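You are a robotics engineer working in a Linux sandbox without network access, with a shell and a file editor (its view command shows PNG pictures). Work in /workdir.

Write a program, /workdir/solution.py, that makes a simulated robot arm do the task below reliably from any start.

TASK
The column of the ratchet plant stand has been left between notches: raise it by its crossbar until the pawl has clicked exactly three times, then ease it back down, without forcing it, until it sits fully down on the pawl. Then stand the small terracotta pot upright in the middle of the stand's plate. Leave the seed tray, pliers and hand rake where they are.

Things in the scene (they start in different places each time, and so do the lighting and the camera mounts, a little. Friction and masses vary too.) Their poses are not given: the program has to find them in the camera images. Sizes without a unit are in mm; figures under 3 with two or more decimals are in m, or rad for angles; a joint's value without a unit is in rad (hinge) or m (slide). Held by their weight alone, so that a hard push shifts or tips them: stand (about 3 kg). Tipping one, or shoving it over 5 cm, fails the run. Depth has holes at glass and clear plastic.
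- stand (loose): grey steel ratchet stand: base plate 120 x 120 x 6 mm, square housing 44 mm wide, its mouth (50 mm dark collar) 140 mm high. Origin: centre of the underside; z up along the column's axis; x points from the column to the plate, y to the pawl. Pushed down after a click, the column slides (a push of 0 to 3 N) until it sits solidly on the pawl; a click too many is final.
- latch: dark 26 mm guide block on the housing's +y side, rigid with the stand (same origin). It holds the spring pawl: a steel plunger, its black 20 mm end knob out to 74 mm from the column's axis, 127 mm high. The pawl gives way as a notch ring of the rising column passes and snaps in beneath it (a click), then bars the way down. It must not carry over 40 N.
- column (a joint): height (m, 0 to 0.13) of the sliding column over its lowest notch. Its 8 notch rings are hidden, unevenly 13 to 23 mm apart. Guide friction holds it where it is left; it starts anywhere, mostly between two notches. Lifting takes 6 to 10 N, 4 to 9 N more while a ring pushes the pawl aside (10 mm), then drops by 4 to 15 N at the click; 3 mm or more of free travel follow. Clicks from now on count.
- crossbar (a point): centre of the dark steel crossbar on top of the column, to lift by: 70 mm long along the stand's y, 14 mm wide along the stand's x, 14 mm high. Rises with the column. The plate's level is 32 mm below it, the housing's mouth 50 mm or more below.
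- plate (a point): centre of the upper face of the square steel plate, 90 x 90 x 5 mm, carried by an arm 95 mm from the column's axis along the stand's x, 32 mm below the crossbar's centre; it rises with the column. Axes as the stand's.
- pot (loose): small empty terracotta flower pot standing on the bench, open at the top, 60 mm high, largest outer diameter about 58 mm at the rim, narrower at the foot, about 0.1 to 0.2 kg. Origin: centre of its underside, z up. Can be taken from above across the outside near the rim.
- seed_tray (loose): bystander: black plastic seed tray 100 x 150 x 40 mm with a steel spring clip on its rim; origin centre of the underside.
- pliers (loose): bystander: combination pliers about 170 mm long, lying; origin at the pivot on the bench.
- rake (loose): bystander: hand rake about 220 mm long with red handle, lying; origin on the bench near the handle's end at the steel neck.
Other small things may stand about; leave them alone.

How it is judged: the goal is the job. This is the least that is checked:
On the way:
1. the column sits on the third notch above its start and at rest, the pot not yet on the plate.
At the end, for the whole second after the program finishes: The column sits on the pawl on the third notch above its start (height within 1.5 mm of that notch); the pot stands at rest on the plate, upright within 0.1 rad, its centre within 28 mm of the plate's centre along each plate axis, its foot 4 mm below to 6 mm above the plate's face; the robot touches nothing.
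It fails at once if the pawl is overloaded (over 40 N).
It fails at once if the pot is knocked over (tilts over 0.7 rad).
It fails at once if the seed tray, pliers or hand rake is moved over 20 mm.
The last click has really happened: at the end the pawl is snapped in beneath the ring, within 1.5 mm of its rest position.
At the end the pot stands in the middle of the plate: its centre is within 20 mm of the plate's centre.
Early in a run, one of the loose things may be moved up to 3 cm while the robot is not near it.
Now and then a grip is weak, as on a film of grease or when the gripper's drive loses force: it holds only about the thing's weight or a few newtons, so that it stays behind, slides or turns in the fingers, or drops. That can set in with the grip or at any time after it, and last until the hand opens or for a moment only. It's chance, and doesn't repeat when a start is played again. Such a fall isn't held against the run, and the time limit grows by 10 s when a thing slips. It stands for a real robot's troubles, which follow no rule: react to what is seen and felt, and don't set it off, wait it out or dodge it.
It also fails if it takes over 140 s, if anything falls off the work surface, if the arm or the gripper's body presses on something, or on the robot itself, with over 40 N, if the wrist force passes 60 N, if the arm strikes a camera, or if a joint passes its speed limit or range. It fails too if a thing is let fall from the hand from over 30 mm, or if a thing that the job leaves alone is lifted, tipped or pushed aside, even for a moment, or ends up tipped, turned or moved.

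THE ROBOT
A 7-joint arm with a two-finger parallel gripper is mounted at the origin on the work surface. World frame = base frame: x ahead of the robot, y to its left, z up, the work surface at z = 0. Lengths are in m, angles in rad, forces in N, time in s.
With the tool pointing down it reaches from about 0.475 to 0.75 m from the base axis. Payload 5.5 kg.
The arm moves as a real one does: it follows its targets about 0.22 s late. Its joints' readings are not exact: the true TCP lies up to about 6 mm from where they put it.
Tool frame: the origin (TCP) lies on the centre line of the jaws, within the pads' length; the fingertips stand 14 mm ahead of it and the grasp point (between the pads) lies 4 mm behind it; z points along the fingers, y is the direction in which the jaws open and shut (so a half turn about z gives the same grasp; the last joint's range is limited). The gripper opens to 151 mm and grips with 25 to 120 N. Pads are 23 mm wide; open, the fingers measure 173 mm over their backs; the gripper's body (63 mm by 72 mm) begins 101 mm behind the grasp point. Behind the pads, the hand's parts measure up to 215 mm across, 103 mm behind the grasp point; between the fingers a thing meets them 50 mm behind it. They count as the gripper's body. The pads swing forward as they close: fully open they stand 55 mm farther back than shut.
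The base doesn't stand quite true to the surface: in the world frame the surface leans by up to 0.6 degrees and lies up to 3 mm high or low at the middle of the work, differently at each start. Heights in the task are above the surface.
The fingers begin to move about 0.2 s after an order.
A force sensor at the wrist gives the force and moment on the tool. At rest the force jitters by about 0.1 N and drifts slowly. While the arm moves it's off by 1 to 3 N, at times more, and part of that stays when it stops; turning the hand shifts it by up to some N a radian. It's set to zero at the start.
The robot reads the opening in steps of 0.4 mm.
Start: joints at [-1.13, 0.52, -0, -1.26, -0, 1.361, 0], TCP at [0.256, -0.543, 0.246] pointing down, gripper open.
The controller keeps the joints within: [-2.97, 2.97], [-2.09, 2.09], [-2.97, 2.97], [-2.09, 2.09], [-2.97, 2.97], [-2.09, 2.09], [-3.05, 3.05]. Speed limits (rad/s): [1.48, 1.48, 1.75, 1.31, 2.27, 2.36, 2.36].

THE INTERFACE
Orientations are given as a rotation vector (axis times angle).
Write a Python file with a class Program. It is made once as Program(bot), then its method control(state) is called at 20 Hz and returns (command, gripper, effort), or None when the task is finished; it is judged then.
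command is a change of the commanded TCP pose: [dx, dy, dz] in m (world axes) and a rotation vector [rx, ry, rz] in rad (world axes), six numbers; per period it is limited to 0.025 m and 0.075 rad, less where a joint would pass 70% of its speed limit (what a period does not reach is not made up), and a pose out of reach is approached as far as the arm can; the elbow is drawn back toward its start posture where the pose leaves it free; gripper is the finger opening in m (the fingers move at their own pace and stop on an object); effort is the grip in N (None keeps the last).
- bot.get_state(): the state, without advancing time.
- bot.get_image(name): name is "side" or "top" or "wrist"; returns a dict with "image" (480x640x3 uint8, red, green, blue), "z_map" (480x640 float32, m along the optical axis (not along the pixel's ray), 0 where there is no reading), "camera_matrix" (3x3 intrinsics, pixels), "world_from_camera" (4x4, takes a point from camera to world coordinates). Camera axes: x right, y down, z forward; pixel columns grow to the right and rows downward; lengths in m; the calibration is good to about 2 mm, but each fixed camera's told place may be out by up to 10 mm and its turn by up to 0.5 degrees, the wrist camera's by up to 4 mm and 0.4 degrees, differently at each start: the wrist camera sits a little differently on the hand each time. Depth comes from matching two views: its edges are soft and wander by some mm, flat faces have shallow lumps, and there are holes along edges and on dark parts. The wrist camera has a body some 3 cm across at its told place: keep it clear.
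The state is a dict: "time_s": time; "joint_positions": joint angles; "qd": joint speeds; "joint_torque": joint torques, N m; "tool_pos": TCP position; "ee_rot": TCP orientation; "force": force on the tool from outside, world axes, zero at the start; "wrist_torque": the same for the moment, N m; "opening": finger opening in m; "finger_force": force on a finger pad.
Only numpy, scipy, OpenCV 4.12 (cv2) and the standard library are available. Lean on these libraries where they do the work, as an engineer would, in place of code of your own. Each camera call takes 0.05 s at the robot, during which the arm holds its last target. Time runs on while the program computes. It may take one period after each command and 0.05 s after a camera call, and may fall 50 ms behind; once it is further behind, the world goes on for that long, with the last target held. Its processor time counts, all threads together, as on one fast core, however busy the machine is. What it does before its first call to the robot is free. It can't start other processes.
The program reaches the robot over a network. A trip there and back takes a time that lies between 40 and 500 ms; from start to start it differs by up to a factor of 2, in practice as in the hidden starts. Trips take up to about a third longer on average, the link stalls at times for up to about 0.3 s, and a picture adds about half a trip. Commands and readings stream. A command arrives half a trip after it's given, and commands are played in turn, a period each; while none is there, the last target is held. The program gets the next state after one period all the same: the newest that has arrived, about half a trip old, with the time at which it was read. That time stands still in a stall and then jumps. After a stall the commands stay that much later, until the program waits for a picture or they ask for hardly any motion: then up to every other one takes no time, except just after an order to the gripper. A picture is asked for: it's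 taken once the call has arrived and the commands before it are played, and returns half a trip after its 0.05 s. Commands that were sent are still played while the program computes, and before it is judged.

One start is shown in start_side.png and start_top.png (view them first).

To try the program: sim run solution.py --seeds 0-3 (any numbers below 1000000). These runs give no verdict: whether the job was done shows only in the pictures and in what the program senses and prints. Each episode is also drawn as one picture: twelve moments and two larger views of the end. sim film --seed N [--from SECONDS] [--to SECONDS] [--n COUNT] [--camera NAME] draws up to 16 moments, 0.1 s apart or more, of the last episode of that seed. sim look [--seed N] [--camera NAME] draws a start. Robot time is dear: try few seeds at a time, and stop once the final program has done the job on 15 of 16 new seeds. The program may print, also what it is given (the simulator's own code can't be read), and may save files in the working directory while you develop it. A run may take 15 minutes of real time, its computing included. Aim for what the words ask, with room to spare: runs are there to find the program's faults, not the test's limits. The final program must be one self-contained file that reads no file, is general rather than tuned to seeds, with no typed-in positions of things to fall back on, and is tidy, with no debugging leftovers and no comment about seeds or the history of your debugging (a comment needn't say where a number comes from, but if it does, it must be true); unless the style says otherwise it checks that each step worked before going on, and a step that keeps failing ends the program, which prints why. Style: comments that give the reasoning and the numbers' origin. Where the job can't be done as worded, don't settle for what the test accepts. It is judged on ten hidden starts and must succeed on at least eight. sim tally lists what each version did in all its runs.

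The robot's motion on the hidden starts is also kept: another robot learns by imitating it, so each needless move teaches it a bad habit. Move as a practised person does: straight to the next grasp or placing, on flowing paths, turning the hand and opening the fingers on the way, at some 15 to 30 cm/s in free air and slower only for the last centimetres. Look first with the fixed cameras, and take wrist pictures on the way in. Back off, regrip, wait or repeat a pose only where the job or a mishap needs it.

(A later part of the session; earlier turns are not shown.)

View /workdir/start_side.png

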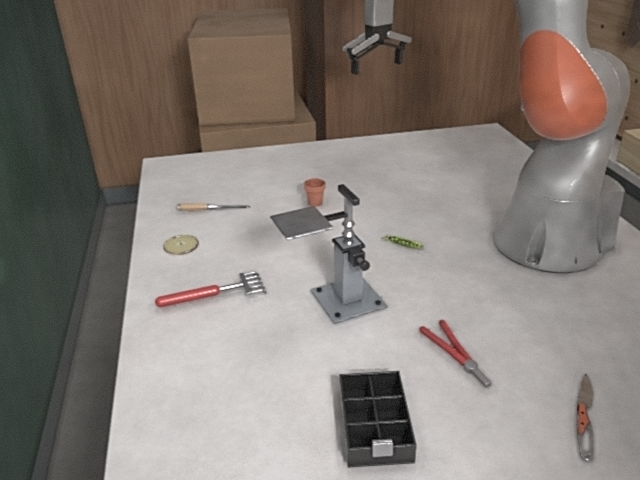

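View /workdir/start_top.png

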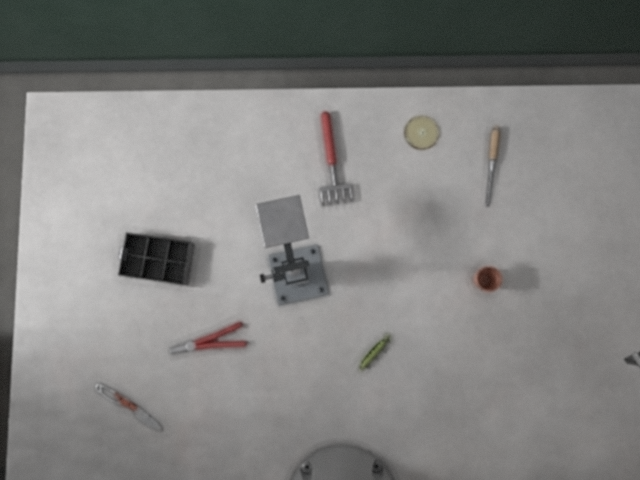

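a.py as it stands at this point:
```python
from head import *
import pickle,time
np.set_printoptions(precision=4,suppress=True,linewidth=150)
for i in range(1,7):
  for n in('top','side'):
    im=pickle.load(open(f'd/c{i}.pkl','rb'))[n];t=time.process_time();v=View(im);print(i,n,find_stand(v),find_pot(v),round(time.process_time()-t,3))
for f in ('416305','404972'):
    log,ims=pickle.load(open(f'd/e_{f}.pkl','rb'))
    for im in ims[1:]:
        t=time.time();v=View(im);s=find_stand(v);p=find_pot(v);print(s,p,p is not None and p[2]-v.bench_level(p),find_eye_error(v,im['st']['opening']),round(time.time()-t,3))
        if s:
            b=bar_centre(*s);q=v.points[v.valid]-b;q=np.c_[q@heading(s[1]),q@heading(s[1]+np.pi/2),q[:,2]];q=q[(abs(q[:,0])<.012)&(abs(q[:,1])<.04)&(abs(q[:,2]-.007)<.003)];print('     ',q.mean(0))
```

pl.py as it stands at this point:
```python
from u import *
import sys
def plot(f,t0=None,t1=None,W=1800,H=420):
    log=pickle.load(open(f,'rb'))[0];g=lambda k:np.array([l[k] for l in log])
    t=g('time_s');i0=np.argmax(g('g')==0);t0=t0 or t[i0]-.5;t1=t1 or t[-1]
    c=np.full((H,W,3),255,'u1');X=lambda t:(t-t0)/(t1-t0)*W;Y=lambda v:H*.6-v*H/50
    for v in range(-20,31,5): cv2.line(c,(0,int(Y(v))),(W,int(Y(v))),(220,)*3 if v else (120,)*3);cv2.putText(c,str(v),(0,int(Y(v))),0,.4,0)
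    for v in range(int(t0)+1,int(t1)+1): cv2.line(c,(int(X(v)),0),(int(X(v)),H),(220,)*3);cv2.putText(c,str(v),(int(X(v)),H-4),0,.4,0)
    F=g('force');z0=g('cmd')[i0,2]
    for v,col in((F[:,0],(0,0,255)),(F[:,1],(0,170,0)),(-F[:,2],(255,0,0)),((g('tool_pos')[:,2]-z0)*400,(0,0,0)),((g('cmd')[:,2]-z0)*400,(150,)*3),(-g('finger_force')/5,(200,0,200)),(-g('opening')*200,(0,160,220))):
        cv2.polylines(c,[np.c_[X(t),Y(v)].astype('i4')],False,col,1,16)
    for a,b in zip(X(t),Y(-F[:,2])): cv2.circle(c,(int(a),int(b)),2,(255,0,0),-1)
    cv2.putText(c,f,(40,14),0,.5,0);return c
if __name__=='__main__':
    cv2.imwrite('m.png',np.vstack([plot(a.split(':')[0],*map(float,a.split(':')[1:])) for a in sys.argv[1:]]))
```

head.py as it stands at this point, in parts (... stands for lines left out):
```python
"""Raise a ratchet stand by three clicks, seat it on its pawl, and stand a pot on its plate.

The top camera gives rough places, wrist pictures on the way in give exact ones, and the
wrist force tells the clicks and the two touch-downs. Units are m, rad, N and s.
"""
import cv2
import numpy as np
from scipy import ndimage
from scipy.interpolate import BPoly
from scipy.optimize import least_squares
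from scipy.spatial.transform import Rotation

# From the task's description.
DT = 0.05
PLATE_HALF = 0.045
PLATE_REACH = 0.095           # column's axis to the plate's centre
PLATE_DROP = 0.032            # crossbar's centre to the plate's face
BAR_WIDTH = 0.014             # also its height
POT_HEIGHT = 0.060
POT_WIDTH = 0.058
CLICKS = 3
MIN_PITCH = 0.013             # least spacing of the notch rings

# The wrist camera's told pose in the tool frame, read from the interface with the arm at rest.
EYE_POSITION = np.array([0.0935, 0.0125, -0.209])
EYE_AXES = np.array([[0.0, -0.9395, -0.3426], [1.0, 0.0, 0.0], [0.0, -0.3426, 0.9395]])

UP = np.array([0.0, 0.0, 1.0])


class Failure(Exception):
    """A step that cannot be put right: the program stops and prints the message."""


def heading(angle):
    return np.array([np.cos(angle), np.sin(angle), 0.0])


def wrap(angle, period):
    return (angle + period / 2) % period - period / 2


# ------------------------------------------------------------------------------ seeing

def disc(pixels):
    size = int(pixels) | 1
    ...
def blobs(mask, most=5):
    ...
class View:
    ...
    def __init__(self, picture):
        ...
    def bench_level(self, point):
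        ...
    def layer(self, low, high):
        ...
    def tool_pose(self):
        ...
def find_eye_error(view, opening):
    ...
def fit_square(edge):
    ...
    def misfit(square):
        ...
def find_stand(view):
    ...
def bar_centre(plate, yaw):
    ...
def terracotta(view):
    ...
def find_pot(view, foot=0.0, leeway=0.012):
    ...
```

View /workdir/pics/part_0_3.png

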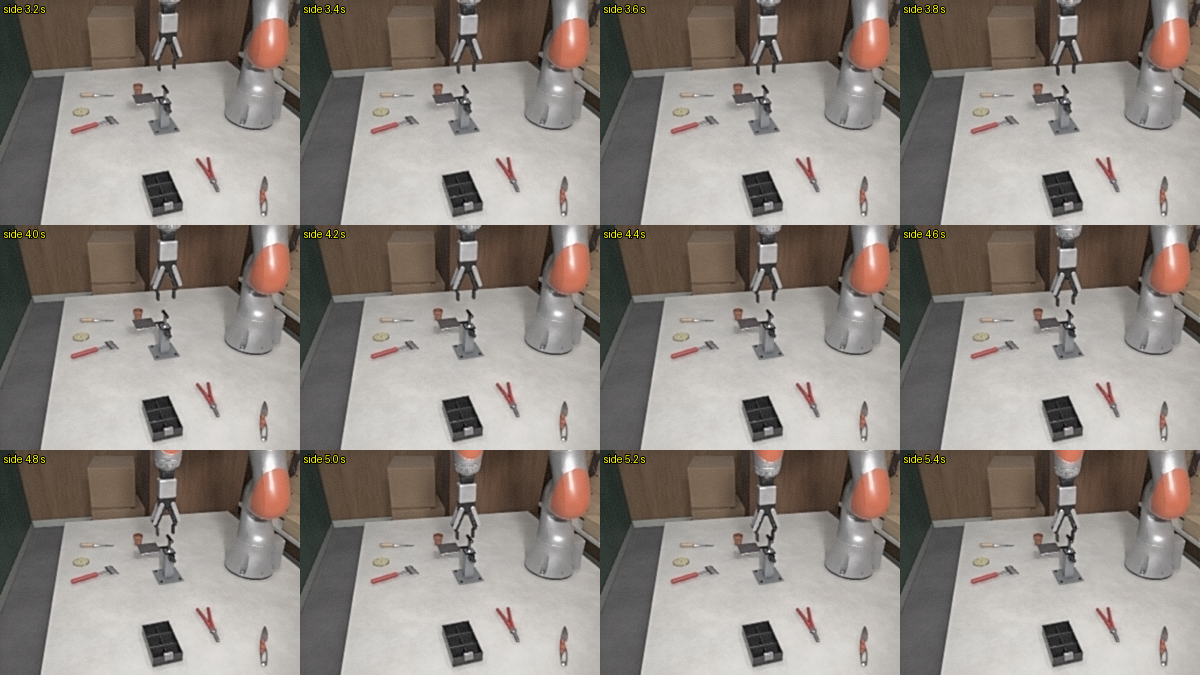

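```bash
cd /workdir; cat > a.py <<'E'
from head import *
import pickle,glob
np.set_printoptions(precision=4,suppress=True,linewidth=150)
rows=[]
for f in sorted(glob.glob('d/f_*')):
    log,ims=pickle.load(open(f,'rb'));print(f)
    for im in ims[1:]:
        v=View(im);s=find_stand(v)
        b=bar_centre(*s);q=v.points[v.valid]-b;Q=np.c_[q@heading(s[1]),q@heading(s[1]+np.pi/2),q[:,2]];q=Q[(abs(Q[:,0])<.012)&(abs(Q[:,1])<.03)&(abs(Q[:,2]-.007)<.002)]
        a=Q[(abs(Q[:,0]-.025)<.012)&(abs(Q[:,1])<.004)&(abs(Q[:,2]+.03)<.012)]
        print('     ',q.mean(0),len(q),np.percentile(q[:,0],[5,95]).mean().round(4),np.polyfit(q[:,1],q[:,0],1)[0].round(4),v.plane,'arm',np.median(a[:,2]))
E
python3 a.py
cat > tail.py <<'E'


# ------------------------------------------------------------------------------ feeling

# Column heights of a click: last reading on the ring, first one off it, the one that
# confirmed it; and the pull in the free travel after it.
Click = namedtuple("Click", "on_ring off_ring confirmed pull")


class ClickCounter:
    """Finds the clicks in the record of pull against column height.

    In recorded lifts the pull is flat in free travel and some 4 N higher for 7 mm on a ring.
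    It then steps down, dips to about zero for under 1 mm as the pawl snaps in, and is flat
    again 2 mm after the step. A slipping grip also makes the pull drop, so a drop counts only
    once the pull is steady again at a level that still carries the column.
    """

    STEP = 2.5          # between the noise in slow motion (0.3 N) and a ring's least 4 N
    SNAP = 0.0022       # travel from the step down to the end of the dip

    def __init__(self):
        self.trace = []
        self.clicks = []
        self.start = None
        self.slack_since = None

    def resume(self, height):
        """Begin a grip at the column's seen height. What was felt above it was finger slip."""
        if self.start is None:
            self.start = height
        self.trace = [sample for sample in self.trace if sample[0] <= height]
        self.clicks = [click for click in self.clicks if click.confirmed <= height]
        self.slack_since = None

    def carrying_pull(self):
        """The pull below which the column cannot be rising: lifting takes 6 N at least."""
        return max([4.8] + [click.pull - 2 for click in self.clicks[-1:]])

    def slipping(self):
        """Whether the pull has stayed away for longer than a click's dip."""
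        return self.slack_since is not None and self.trace[-1][0] - self.slack_since > 0.0016

    def last_full_pull(self):
        """The height where the pull last stood near its recent peak: it stops at a click."""
        heights, pulls = np.array(self.trace).T
        recent = heights > heights[-1] - 0.005
        return heights[recent & (pulls > pulls[recent].max() - self.STEP)][-1]

    def feel(self, height, pull):
        self.trace.append((height, pull))
        if pull < self.carrying_pull():
            if self.slack_since is None:
                self.slack_since = height
            return
        self.slack_since = None
        since = self.clicks[-1].confirmed if self.clicks else -np.inf
        stretch = np.array([sample for sample in self.trace if sample[0] > since])
        if len(stretch) < 3 or abs(stretch[-2, 1] - pull) > 0.8:
            return
        heights, pulls = stretch.T
        end = self.ring_end(heights, pulls)
        if end is None or heights[-2] - heights[end] < self.SNAP:
            return
        # Rings are 13 mm apart or more, and the pull in free travel is always the same:
        # an earlier drop that disagrees with this one was a passing slip.
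        self.clicks = [click for click in self.clicks
                       if heights[end + 1] - click.on_ring > MIN_PITCH - 0.003 and click.pull > pull - self.STEP]
        self.clicks.append(Click(heights[end], heights[end + 1], height, pull))

    def ring_end(self, heights, pulls):
        """Index of the last reading on a ring that the column has since left, or None."""
        at_start = heights < self.start + 0.003
        ring = np.flatnonzero(pulls > pulls[-1] + self.STEP)
        # A ring lasts for many readings, unlike a jolt, unless the column began near its end.
        if len(ring) >= 4 or (len(ring) >= 2 and at_start[ring[-1]]):
            return ring[-1]
        # Begun with the pawl on the very crest of a ring, there is the dip but no step.
        dip = np.flatnonzero(at_start & (pulls < 2) & (np.maximum.accumulate(pulls) > pulls + 4))
        return dip[0] - 1 if len(dip) else None


# ------------------------------------------------------------------------------ acting

class Program:
    """The steps are generators that yield one command a period."""

    def __init__(self, bot):
        self.bot = bot
        self.state = bot.get_state()
        # The commanded pose: the hand always points down, and yaw is the heading of its x axis.
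        self.target = np.array(self.state["tool_pos"], float)
        self.yaw = self.read_yaw()
        self.opening, self.effort = self.state["opening"], BAR_GRIP
        self.eye_error = None
        self.force_zero = np.zeros(3)
        self.plate = self.stand_yaw = self.rim = None
        self.steps = self.job()

    def control(self, state):
        self.state = state
        try:
            return next(self.steps), self.opening, self.effort
        except StopIteration:
            print("Done: the column sits three notches up and the pot stands on the plate.")
        except Failure as failure:
            print(f"Stopped: {failure}.")
        return None

    def job(self):
        self.survey()
        yield from self.set_column()
        yield from self.move_pot()

    # Pictures

    def look(self, camera="wrist"):
        picture = self.bot.get_image(camera)
        self.state = self.bot.get_state()
        view = View(picture)
        if camera == "wrist":
            if self.eye_error is None:
                self.eye_error = find_eye_error(view, self.state["opening"])
            view.points -= (self.eye_error * view.tool_pose()[0][:, 1]).astype(np.float32)
        return view

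    def survey(self):
        """Rough places from above; the side camera only if that view misses something."""
        stand = None
        for camera in ("top", "side", "top"):
            view = self.look(camera)
            stand = stand or find_stand(view)
            if self.rim is None:
                self.rim = find_pot(view)
            if stand and self.rim is not None:
                self.plate, self.stand_yaw = stand
                return
        raise Failure(f"the fixed cameras do not show the {'pot' if stand else 'stand'}")

    def look_at_stand(self):
        for _ in range(3):
            stand = find_stand(self.look())
            if stand:
                self.plate, self.stand_yaw = stand
                return
        raise Failure("the wrist camera does not show the stand")

    # Motion

    def read_yaw(self):
        x, y, _ = Rotation.from_rotvec(self.state["ee_rot"]).apply([1, 0, 0])
        return np.arctan2(y, x)

    def force(self):
        return self.state["force"] - self.force_zero

    def step(self, shift=(0.0, 0.0, 0.0), turn=0.0):
        self.target = self.target + shift
        self.yaw += turn
        return np.array([*shift, 0.0, 0.0, turn])

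    def glide(self, *points, yaw=None, speed=TRAVEL_SPEED, whilst=lambda: True):
        """Follow the Bezier curve with these control points; False if `whilst` cut it short."""
        curve = BPoly(np.array([self.target, *points])[:, None], [0, 1])(np.linspace(0, 1, 100))
        arc = np.append(0, np.cumsum(np.linalg.norm(np.diff(curve, axis=0), axis=1)))
        turn = 0.0 if yaw is None else yaw - self.yaw
        # Constant speed with rounded ends; a short move never reaches the full speed.
        ramp = min(speed / ACCELERATION, np.sqrt(arc[-1] / ACCELERATION))
        cruise = max(arc[-1] / speed, abs(turn) / TURN_SPEED, ramp)
        shares = np.convolve(np.ones(int(cruise / DT) + 1), np.hanning(int(ramp / DT) + 3)[1:-1])
        shares /= shares.sum()
        for share, done in zip(shares, np.cumsum(shares)):
            if not whilst():
                return False
            point = [np.interp(done * arc[-1], arc, axis) for axis in curve.T]
            yield self.step(point - self.target, share * turn)
        return True

    def wait_for(self, condition, seconds):
        for _ in range(round(seconds / DT)):
            if condition():
                return True
            yield self.step()
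        return condition()

    def touch_down(self, lowest, push, speed, lead):
        """Creep down until something pushes back; False if the TCP gets to `lowest` first.

        A contact is felt over half a second late and loads up by about 20 N/mm (measured).
        Keeping the target within `lead` of the last read height bounds the force whatever
        the link does.
        """
        for _ in range(round(15 / DT)):
            height = self.state["tool_pos"][2]
            if self.force()[2] > push:
                # Take back the part of the target that lies beyond the contact.
                yield self.step(max(height - self.target[2] - 0.0001, 0) * UP)
                return True
            if height < lowest:
                break
            yield self.step(-np.clip(self.target[2] - (height - lead), 0, speed * DT) * UP)
        return False

    def holds(self, width):
        # The soft pads give by some 4 mm, and the pot tapers below its rim.
        return width - 0.014 < self.state["opening"] < width + 0.005

    def grip(self, width, effort):
        """Close on a thing, zeroing the wrist force just before the pads meet it."""
        self.opening, self.effort = 0.0, effort
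        free, pressed = [self.state["force"]], 0
        for _ in range(round(2.5 / DT)):
            yield self.step()
            if self.state["opening"] > width + 0.01:
                free.append(self.state["force"])
            pressed += self.state["finger_force"] > 1 and self.holds(width)
            if pressed == 3:
                break
        self.force_zero = np.median(free[-5:], axis=0)
        return self.holds(width) and self.state["opening"] > 0.005

    def release(self):
        """Open the fingers. They start 0.2 s after the order and are clear 0.15 s later."""
        self.opening = OPEN
        for _ in range(round(0.35 / DT)):
            yield self.step()

    # The column

    def bar_grasp(self):
        """TCP and yaw that put the jaws across the crossbar's middle.

        With the TCP 2 mm below the bar's centre the pads cover the bar and the fingertips
        stay well above the plate's arm.
        """
        bar = bar_centre(self.plate, self.stand_yaw)
        return bar - 0.002 * UP, hand_yaw(self.stand_yaw - np.pi / 2, bar)

    def set_column(self):
        grasp, yaw = self.bar_grasp()
        hover = grasp + HOVER * UP
        halfway = np.append((self.target + hover)[:2] / 2, max(self.target[2], hover[2]) + 0.03)
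        self.opening = OPEN
        yield from self.glide(halfway, hover, yaw=yaw)
        self.look_at_stand()

        counter = ClickCounter()
        for _ in range(ATTEMPTS):
            yield from self.straddle_bar()
            # The column's height is taken at the plate; this is how far the TCP is above it.
            offset = self.target[2] - self.plate[2]
            counter.resume(self.plate[2])
            seated = ((yield from self.grip(BAR_WIDTH, BAR_GRIP))
                      and (yield from self.lift(counter, offset))
                      and (yield from self.seat(counter.clicks[-1], offset)))
            felt = self.state["tool_pos"][2] - offset
            yield from self.release()
            self.look_at_stand()
            if seated and abs(self.plate[2] - felt) < 0.004:
                return
            print(f"The crossbar slipped or did not seat after {len(counter.clicks)} clicks: gripping again.")
        raise Failure("the column could not be raised and seated")

    def straddle_bar(self):
        """Bring the open jaws round the crossbar, until a picture shows it has stayed put."""
        for _ in range(ATTEMPTS):
            grasp, yaw = self.bar_grasp()
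            above = np.append(grasp[:2], (self.target[2] + grasp[2]) / 2)
            yield from self.glide(above, grasp, yaw=yaw, speed=APPROACH_SPEED)
            self.look_at_stand()
            seen, yaw = self.bar_grasp()
            if np.linalg.norm((seen - grasp)[:2]) < 0.002:
                yield from self.glide(seen, yaw=yaw)
                return
        raise Failure("the stand does not stay in one place")

    def lift(self, counter, offset):
        """Raise the column through the clicks; False if the grip slips."""
        read_at = None
        for period in range(round(25 / DT)):
            force = self.force()
            height = self.state["tool_pos"][2] - offset
            if self.state["time_s"] != read_at:
                read_at = self.state["time_s"]
                counter.feel(height, -force[2])
            if len(counter.clicks) == CLICKS:
                return True
            if counter.slipping():
                return False
            # A ring takes 19 N at most, and 29 N would lift the whole stand.
            if -force[2] > 25:
                yield self.step((height + offset - self.target[2] - 0.001) * UP)
                raise Failure("the column is jammed")
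            # The target never runs more than half a ring spacing past what has been felt,
            # and stops there at the last click, so no delay can cause a click too many.
            felt = counter.last_full_pull() if len(counter.clicks) == CLICKS - 1 else height
            room = felt + offset + MIN_PITCH / 2 - self.target[2]
            # A gentle start gives close readings, in case the first click comes at once.
            rise = np.clip(room, 0, LIFT_SPEED * DT * min(1, 0.2 + 0.8 * period * DT))
            # Give way sideways, as the column is never quite plumb.
            yield self.step(np.append(SIDE_GIVE * DT * force[:2], rise))
        raise Failure("the lift did not give three clicks")

    def seat(self, click, offset):
        """Lower the column onto the pawl, found 1 to 2 mm above where the pull stepped down."""
        near = min(self.target[2], click.off_ring + offset + 0.002)
        yield from self.glide(np.append(self.target[:2], near), speed=LIFT_SPEED)
        # Sliding takes 3 N at most, so 5.5 N means that the pawl carries the column.
        return (yield from self.touch_down(click.on_ring + offset - 0.0015, push=5.5, speed=0.0008, lead=0.0006))

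    # The pot

    def move_pot(self):
        for _ in range(ATTEMPTS):
            if (yield from self.pick_pot()) and (yield from self.place_pot()):
                return
            print("The pot is not where it should be: looking for it again.")
            yield from self.release()
            self.search_pot()
        raise Failure("the pot could not be stood in the middle of the plate")

    def standing_pot(self, view):
        """Rim of the pot if it stands on the bench or on the plate, else None."""
        rim = find_pot(view)
        return find_pot(view, self.plate[2] - view.bench_level(self.plate)) if rim is None else rim

    def search_pot(self):
        for camera in ("wrist", "top", "side") * 2:
            self.rim = self.standing_pot(self.look(camera))
            if self.rim is not None:
                return
        raise Failure("no camera shows the pot standing upright")

    def pot_yaw(self):
        """The pot is round, so the hand turns only to keep its wide side off the stand."""
        if self.rim[2] > self.plate[2]:
            return self.yaw
        parts = (self.plate, bar_centre(self.plate, self.stand_yaw))
        away = min(((self.rim - part)[:2] for part in parts), key=np.linalg.norm)
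        # The plate's corners stand out 64 mm; the hand 36 mm one way and 108 mm the other.
        if np.linalg.norm(away) < 0.1:
            raise Failure("the pot stands too close to the stand to be taken from above")
        if np.linalg.norm(away) > 0.2:
            return self.yaw
        return hand_yaw(np.arctan2(away[1], away[0]), self.rim)

    def pick_pot(self):
        yaw = self.pot_yaw()
        hover = self.rim + HOVER * UP
        # Up off the crossbar, over, and down only once clear of the stand.
        crest = max(self.target[2] + 0.25 * np.linalg.norm((hover - self.target)[:2]), hover[2])
        yield from self.glide(np.append(self.target[:2], crest), np.append(hover[:2], crest), hover, yaw=yaw)
        rim = self.standing_pot(self.look())
        if rim is None:
            return False
        self.rim = rim
        yield from self.glide(rim + 0.6 * HOVER * UP, rim + 0.3 * HOVER * UP, rim - POT_GRIP_DEPTH * UP,
                              speed=APPROACH_SPEED)
        return (yield from self.grip(POT_WIDTH, POT_GRIP))

    def place_pot(self):
        def held():
            return self.holds(POT_WIDTH)

        # Straight up at first, so that a pot that stays behind is not dragged over, and in
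        # over the plate with room for a pot that has slid down in the fingers.
        hover = self.plate + (POT_HEIGHT - POT_GRIP_DEPTH + 0.03) * UP
        rise = np.append(self.target[:2], hover[2] + 0.02)
        if not (yield from self.glide((self.target + rise) / 2, rise, hover + 0.05 * UP, hover,
                                      yaw=self.bar_grasp()[1], whilst=held)):
            return False

        # See how the pot really hangs. Unseen, it is taken to hang as low as it can.
        view = self.look()
        tcp = view.tool_pose()[1]
        rim = find_pot(view, tcp[2] - view.bench_level(tcp) + POT_GRIP_DEPTH - POT_HEIGHT, leeway=0.025)
        if not held():
            return False
        hang = -0.005 * UP if rim is None else rim - tcp
        rest = self.plate + POT_HEIGHT * UP - hang
        self.force_zero = self.state["force"]
        if not (yield from self.glide(rest + 0.002 * UP, speed=0.06, whilst=held)):
            return False
        yield from self.touch_down(rest[2] - 0.006, push=2.0, speed=0.002, lead=0.001)
        yield from self.release()
        yield from self.glide(self.target + HOVER * UP, speed=APPROACH_SPEED)

        rim = self.standing_pot(self.look())
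        return rim is not None and np.linalg.norm(rim - self.plate - POT_HEIGHT * UP) < 0.012
E
python3 - <<'E'
s=open('/workdir/head.py').read()
s=s.replace('import cv2\n','from collections import namedtuple\n\nimport cv2\n',1)
s=s.replace('''UP = np.array''','''# Chosen.
TRAVEL_SPEED = 0.28
APPROACH_SPEED = 0.15
ACCELERATION = 0.5
TURN_SPEED = 0.9              # well under the controller's cap on the last joint
LIFT_SPEED = 0.008            # a 0.3 s stall then hides less than the 3 mm of free travel
SIDE_GIVE = 0.0001            # m/s per N: slow enough to stay stable with the link's delay
HOVER = 0.07                  # wrist pictures on the way in are taken from this far above
OPEN = 0.085                  # clears the pot, and a crossbar that is moved by 3 cm
BAR_GRIP = 60.0
POT_GRIP = 40.0
POT_GRIP_DEPTH = 0.018        # TCP below the rim: the pads cover the rim with length to spare
ATTEMPTS = 5

UP = np.array''',1)
s=s.replace('''def wrap(angle, period):
    return (angle + period / 2) % period - period / 2
''','''def hand_yaw(yaw, point):
    """Of a yaw and its half turn, which grip alike, the one to use at this point.

    The last joint then stays between -0.4 and 2.8 rad, and the hand turns little on its way
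    from the start pose.
    """
    middle = np.arctan2(point[1], point[0]) - 1.2
    return middle + (yaw - middle + np.pi / 2) % np.pi - np.pi / 2
''')
open('/workdir/solution.py','w').write(s+open('/workdir/tail.py').read())
E
cat > dev.py <<'E'

import pickle
np.set_printoptions(precision=4,suppress=True,linewidth=170)
Base=Program
class Program(Base):
    def __init__(s,bot):
        s.log=[];s.ims=[];Base.__init__(s,bot)
    def control(s,st):
        s.log.append(dict(st,cmd=s.target.copy(),g=s.opening))
        r=Base.control(s,st)
        if r is None:
            f='d/g_%d.pkl'%int(s.ims[0]['world_from_camera'][0,3]*1e6);print(f);pickle.dump((s.log,s.ims),open(f,'wb'))
        return r
    def look(s,camera='wrist'):
        bot=s.bot
        class B:
            get_state=staticmethod(bot.get_state)
            def get_image(n): im=bot.get_image(n);s.ims.append(dict(im,st=bot.get_state()));return im
        s.bot=B;v=Base.look(s,camera);s.bot=bot;return v
    def look_at_stand(s):
        p=s.plate;Base.look_at_stand(s);print('%.1f stand'%s.state['time_s'],s.plate,((s.plate-p)*1e3).round(1),round(s.stand_yaw,3))
    def standing_pot(s,v):
        r=Base.standing_pot(s,v);print('%.1f pot'%s.state['time_s'],r,r is not None and ((r-s.plate)*1e3).round(1));return r
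    def lift(s,c,o):
        f=s.force();r=yield from Base.lift(s,c,o);print('%.1f lift'%s.state['time_s'],r,'side',f.round(1),[(round(float(k.on_ring-c.start)*1e3,1),round(float(k.pull),1)) for k in c.clicks]);return r
    def touch_down(s,lowest,**k):
        z=s.target[2];t=s.state['time_s'];r=yield from Base.touch_down(s,lowest,**k);print('%.1f touch'%s.state['time_s'],r,'crept %.2f mm in %.1f s'%((z-s.state['tool_pos'][2])*1e3,s.state['time_s']-t));return r
E
cat solution.py dev.py > x.py; sim run x.py --seeds 0-3; python3 pl.py d/g_*
```

View /workdir/m.png

```text
d/f_404972.pkl
      [ 0.0001 -0.0019  0.0066] 1131 0.0002 0.0006 [0.0036 0.0059 0.0003] arm -0.03609166321521054
      [-0.0003 -0.0018  0.0065] 1872 -0.0002 -0.0045 [0.0039 0.0062 0.0001] arm -0.03603045787533096
      [-0.0009 -0.0017  0.0065] 2078 -0.0008 -0.0189 [0.0041 0.0065 0.0001] arm -0.03602801121761651
d/f_422787.pkl
      [-0.0002  0.0007  0.0056] 574 -0.0004 0.0265 [ 0.0175  0.003  -0.0077] arm -0.036926139947901004
      [-0.0009 -0.0013  0.0056] 1012 -0.0009 -0.0176 [ 0.0177  0.0029 -0.0078] arm -0.037125297684363456
      [-0.0016  0.0007  0.0055] 1125 -0.0018 -0.0394 [ 0.018   0.0036 -0.0077] arm -0.03723279346815875
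d/f_430926.pkl
      [-0.0005 -0.0015  0.0065] 1192 -0.0005 0.0179 [ 0.0018 -0.0023  0.0023] arm -0.03587261033948258
      [ 0.0004 -0.0021  0.0066] 1770 0.0003 0.0062 [ 0.0019 -0.0025  0.0021] arm -0.0359696756599244
      [-0.0012 -0.0018  0.0065] 2150 -0.0011 -0.0079 [ 0.0021 -0.0021  0.0022] arm -0.03594810756217148
seed 0: ran (30.74 s)
  peaks (forces smoothed over 0.04 s; joint_speed as a share of its limit): {'wrist_N': 32.56, 'joint_speed': 0.44}
  printed:
    3.6 stand [ 0.5878 -0.0331  0.2241] [ 1.1 -0.8  3.6] 5.847
    4.8 stand [ 0.5973 -0.0201  0.2241] [ 9.5 13.  -0. ] 5.851
    5.6 stand [ 0.5974 -0.0197  0.2241] [0.2 0.3 0. ] 5.85
    12.6 lift True side [-4.8  2.1  1.2] [(7.0, 9.1), (19.7, 9.0), (34.2, 9.0)]
    15.8 touch True crept 1.15 mm in 2.7 s
    16.6 stand [ 0.5985 -0.0197  0.2589] [ 1.   0.1 34.8] 5.847
    19.2 pot [ 0.5307 -0.2695  0.0646] [ -67.8 -249.8 -194.3]
    27.5 touch True crept 3.01 mm in 3.4 s
    29.3 pot [ 0.5988 -0.02    0.317 ] [ 0.3 -0.3 58.1]
    Done: the column sits three notches up and the pot stands on the plate.
    d/g_411688.pkl
seed 1: ran (36.26 s, 0.06 s of it while the program computed)
  peaks (forces smoothed over 0.04 s; joint_speed as a share of its limit): {'wrist_N': 30.6, 'joint_speed': 0.36}
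  printed:
    4.2 stand [0.5784 0.1507 0.185 ] [ 9.  -9.4  5.1] 0.403
    5.6 stand [0.5696 0.1314 0.1852] [ -8.9 -19.2   0.2] 0.387
    6.7 stand [0.5694 0.132  0.1854] [-0.2  0.5  0.2] 0.424
    7.5 stand [0.5698 0.1316 0.1855] [ 0.5 -0.4  0.1] 0.413
    17.1 lift True side [-5.5 -2.9  1.5] [(16.8, 9.1), (39.9, 9.4), (53.1, 9.2)]
    20.4 touch True crept 1.00 mm in 2.7 s
    21.4 stand [0.5701 0.1323 0.2393] [ 0.3  0.7 53.8] 0.413
    24.6 pot [ 0.5586 -0.3101  0.0613] [ -11.5 -442.5 -177.9]
    32.9 touch True crept 1.92 mm in 2.5 s
    34.7 pot [0.5692 0.1317 0.298 ] [-1.  -0.6 58.7]
    Done: the column sits three notches up and the pot stands on the plate.
    d/g_416305.pkl
seed 2: ran (32.92 s)
  peaks (forces smoothed over 0.04 s; joint_speed as a share of its limit): {'wrist_N': 32.95, 'joint_speed': 0.44}
  printed:
    3.8 stand [ 0.5549 -0.0219  0.2065] [-2.  -1.9 -3.4] 5.907
    5.2 stand [ 0.555  -0.0217  0.2063] [ 0.1  0.1 -0.2] 5.913
    14.0 lift True side [-1.3  0.6  1.3] [(18.6, 9.7), (31.6, 9.5), (45.8, 9.7)]
    17.0 touch True crept 0.84 mm in 2.5 s
    18.1 stand [ 0.5554 -0.0218  0.2531] [ 0.5 -0.1 46.8] 5.908
    21.2 pot [ 0.4843 -0.3295  0.0586] [ -71.2 -307.6 -194.4]
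    29.6 touch True crept 2.22 mm in 2.9 s
    31.4 pot [ 0.555  -0.022   0.3121] [-0.4 -0.2 59. ]
    Done: the column sits three notches up and the pot stands on the plate.
    d/g_404972.pkl
seed 3: ran (31.67 s)
  peaks (forces smoothed over 0.04 s; joint_speed as a share of its limit): {'wrist_N': 31.53, 'joint_speed': 0.36}
  printed:
    3.4 stand [0.545  0.0085 0.1699] [ 3.   2.4 -5.2] 0.065
    4.6 stand [0.5242 0.0085 0.1694] [-20.8   0.   -0.5] 0.07
    5.5 stand [0.5254 0.0095 0.1695] [1.2 1.  0.1] 0.064
    15.3 lift True side [-6.   0.2 -0.3] [(11.8, 8.8), (33.1, 9.1), (55.9, 9.0)]
    17.9 touch True crept 0.75 mm in 2.1 s
    18.7 stand [0.5255 0.0103 0.2263] [ 0.1  0.8 56.8] 0.074
    21.5 pot [ 0.5131 -0.3454  0.0598] [ -12.4 -355.6 -166.5]
    28.7 touch True crept 1.98 mm in 2.1 s
    30.2 pot [0.5249 0.0101 0.2848] [-0.6 -0.2 58.5]
    Done: the column sits three notches up and the pot stands on the plate.
    d/g_422787.pkl
seed 0 drawn, picture: /workdir/pics/film_15_0.png
seed 1 drawn, picture: /workdir/pics/film_15_1.png
seed 2 drawn, picture: /workdir/pics/film_15_2.png
seed 3 drawn, picture: /workdir/pics/film_15_3.png
4 run
```

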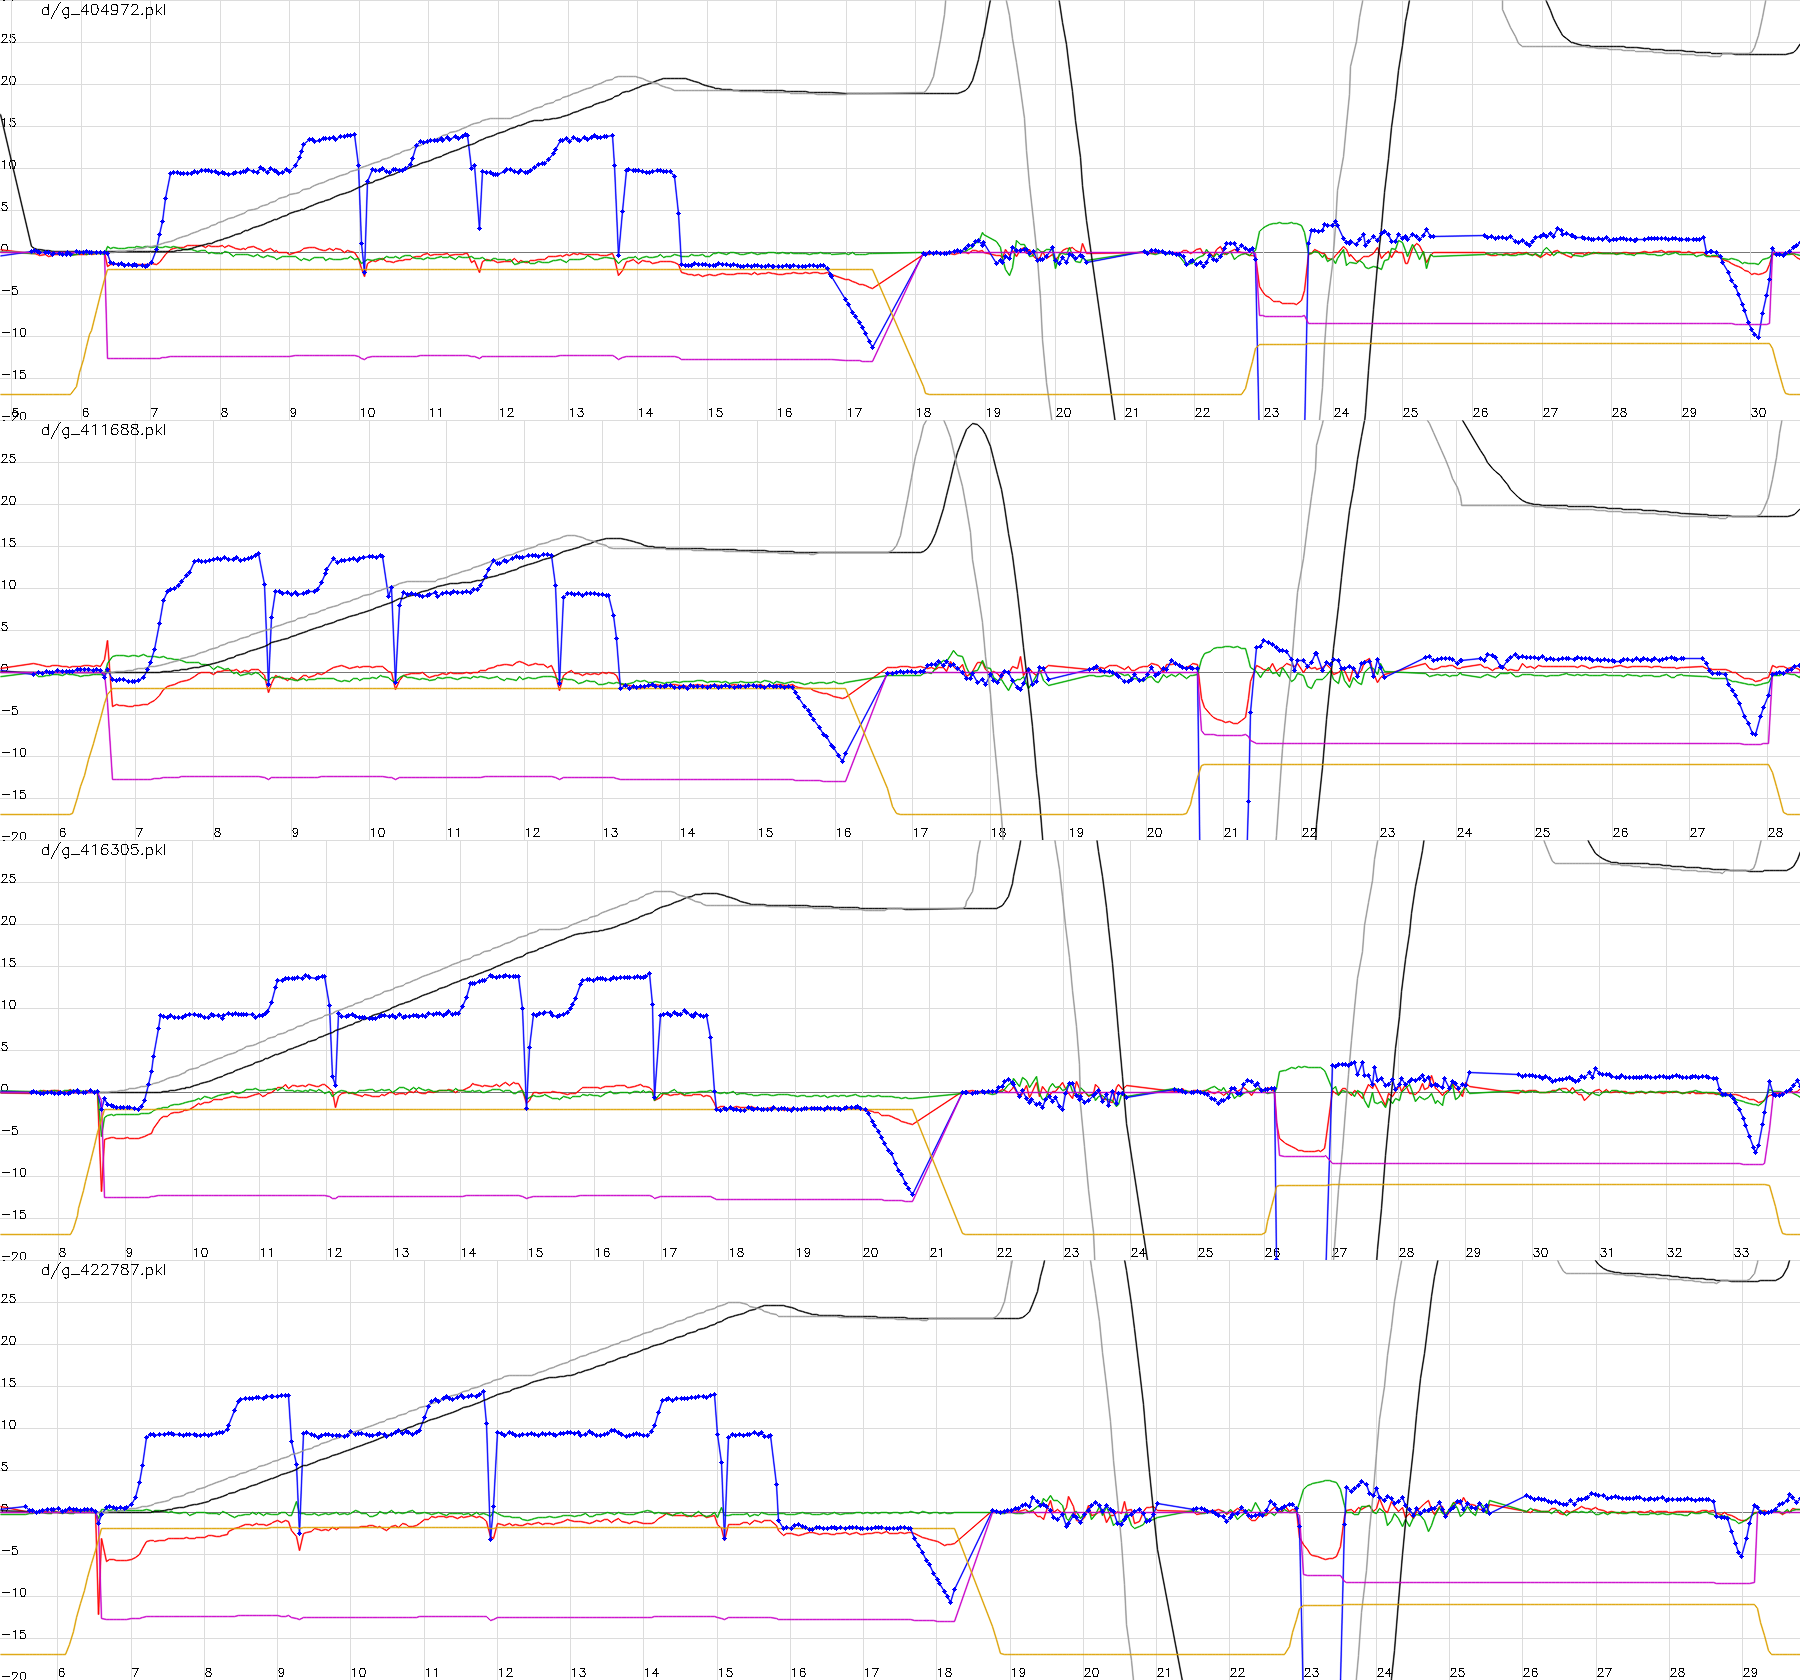

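```bash
cd /workdir; cat > a.py <<'E'
from solution import *
import pickle,glob,u
rows=[]
for f in sorted(glob.glob('d/g_*')):
    log,ims=pickle.load(open(f,'rb'));print(f)
    for im in ims[1:-3]:
        v=View(im);s=find_stand(v)
        b=bar_centre(*s);q=v.points[v.valid]-b;Q=np.c_[q@heading(s[1]),q@heading(s[1]+np.pi/2),q[:,2]];q=Q[(abs(Q[:,0])<.012)&(abs(Q[:,1])<.03)&(abs(Q[:,2]-.0065)<.003)]
        axes,tcp=v.tool_pose();x,y,z=((v.points[v.depth>0]-tcp)@axes).T;o=im['st']['opening']
        m=(z>-.02)&(z<-.005)&(abs(y)<o/2+.018)&(abs(y)>o/2-.008)&(abs(x)<.02);xf=np.percentile(x[m],90)
        mid=lambda k:(np.median(y[k&(y>0)])+np.median(y[k&(y<0)]))*500
        print('   bar',(q.mean(0)*1e3).round(2),len(q),np.polyfit(q[:,1],q[:,0],1)[0].round(4),'eye %.2f side %.2f inner %.2f xf %.1f'%(find_eye_error(v,o)*1e3,mid(m&(x>xf-.002)),mid(m&(x<xf-.004)&(x>xf-.015)),xf*1e3))
    if len(rows)<4:
        sel=[ims[i] for i in(-5,-2,-1)];sl=np.s_[100:400]
        rows+=[np.hstack([i['image'][sl][...,::-1] for i in sel]),np.hstack([u.hmap(i,.15,.42)[sl] for i in sel])]
cv2.imwrite('m.png',np.vstack(rows))
E
python3 a.py
```

View /workdir/m.png

View /workdir/pics/film_15_1.png

```text
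d/g_404972.pkl
   bar [-0.22 -1.81  6.36] 1193 -0.0182 eye 0.32 side 0.28 inner -0.20 xf 10.0
   bar [-0.38 -1.62  6.44] 1935 0.0026 eye 0.22 side 0.13 inner -0.02 xf 10.2
   bar [-0.92 -1.13  6.45] 2091 -0.0073 eye -5.07 side -1.64 inner -3.35 xf 5.9
d/g_411688.pkl
   bar [-0.83 -1.56  5.87] 1246 0.0015 eye 0.78 side 0.37 inner 0.23 xf 10.8
   bar [-1.41 -1.89  5.82] 1828 -0.0063 eye 0.95 side 0.71 inner 0.15 xf 10.6
   bar [-1.48 -1.94  5.77] 2041 0.0026 eye -0.23 side 0.65 inner 0.31 xf 10.6
   bar [-1.56 -1.46  5.86] 2010 -0.0107 eye -5.24 side 0.16 inner 0.83 xf 11.0
d/g_416305.pkl
   bar [-1.66 -1.74  7.02] 1509 -0.0102 eye -3.21 side -3.37 inner -3.89 xf 10.5
   bar [-1.02 -2.49  7.08] 2168 -0.0141 eye -3.10 side -3.38 inner -3.86 xf 10.5
   bar [-1.45 -1.35  6.98] 2438 0.0213 eye -20.43 side -3.52 inner -3.74 xf 10.6
   bar [-1.84 -1.71  7.01] 2336 -0.0024 eye -1.24 side -3.79 inner -3.93 xf 10.6
   bar [-1.37 -1.5   7.06] 2271 0.0024 eye 4.17 side 0.18 inner -7.61 xf 9.0
d/g_422787.pkl
   bar [-1.33 -1.15  5.1 ] 1124 0.0091 eye 0.01 side -0.56 inner -0.80 xf 12.5
   bar [-0.27 -2.33  5.12] 1865 -0.0145 eye -0.46 side -0.94 inner -0.85 xf 12.6
   bar [-1.83 -1.52  5.13] 2070 -0.0178 eye -17.19 side -0.84 inner -0.89 xf 12.5
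   bar [-1.51 -1.4   5.07] 2054 -0.0038 eye -0.33 side -0.29 inner 0.25 xf 13.2
```

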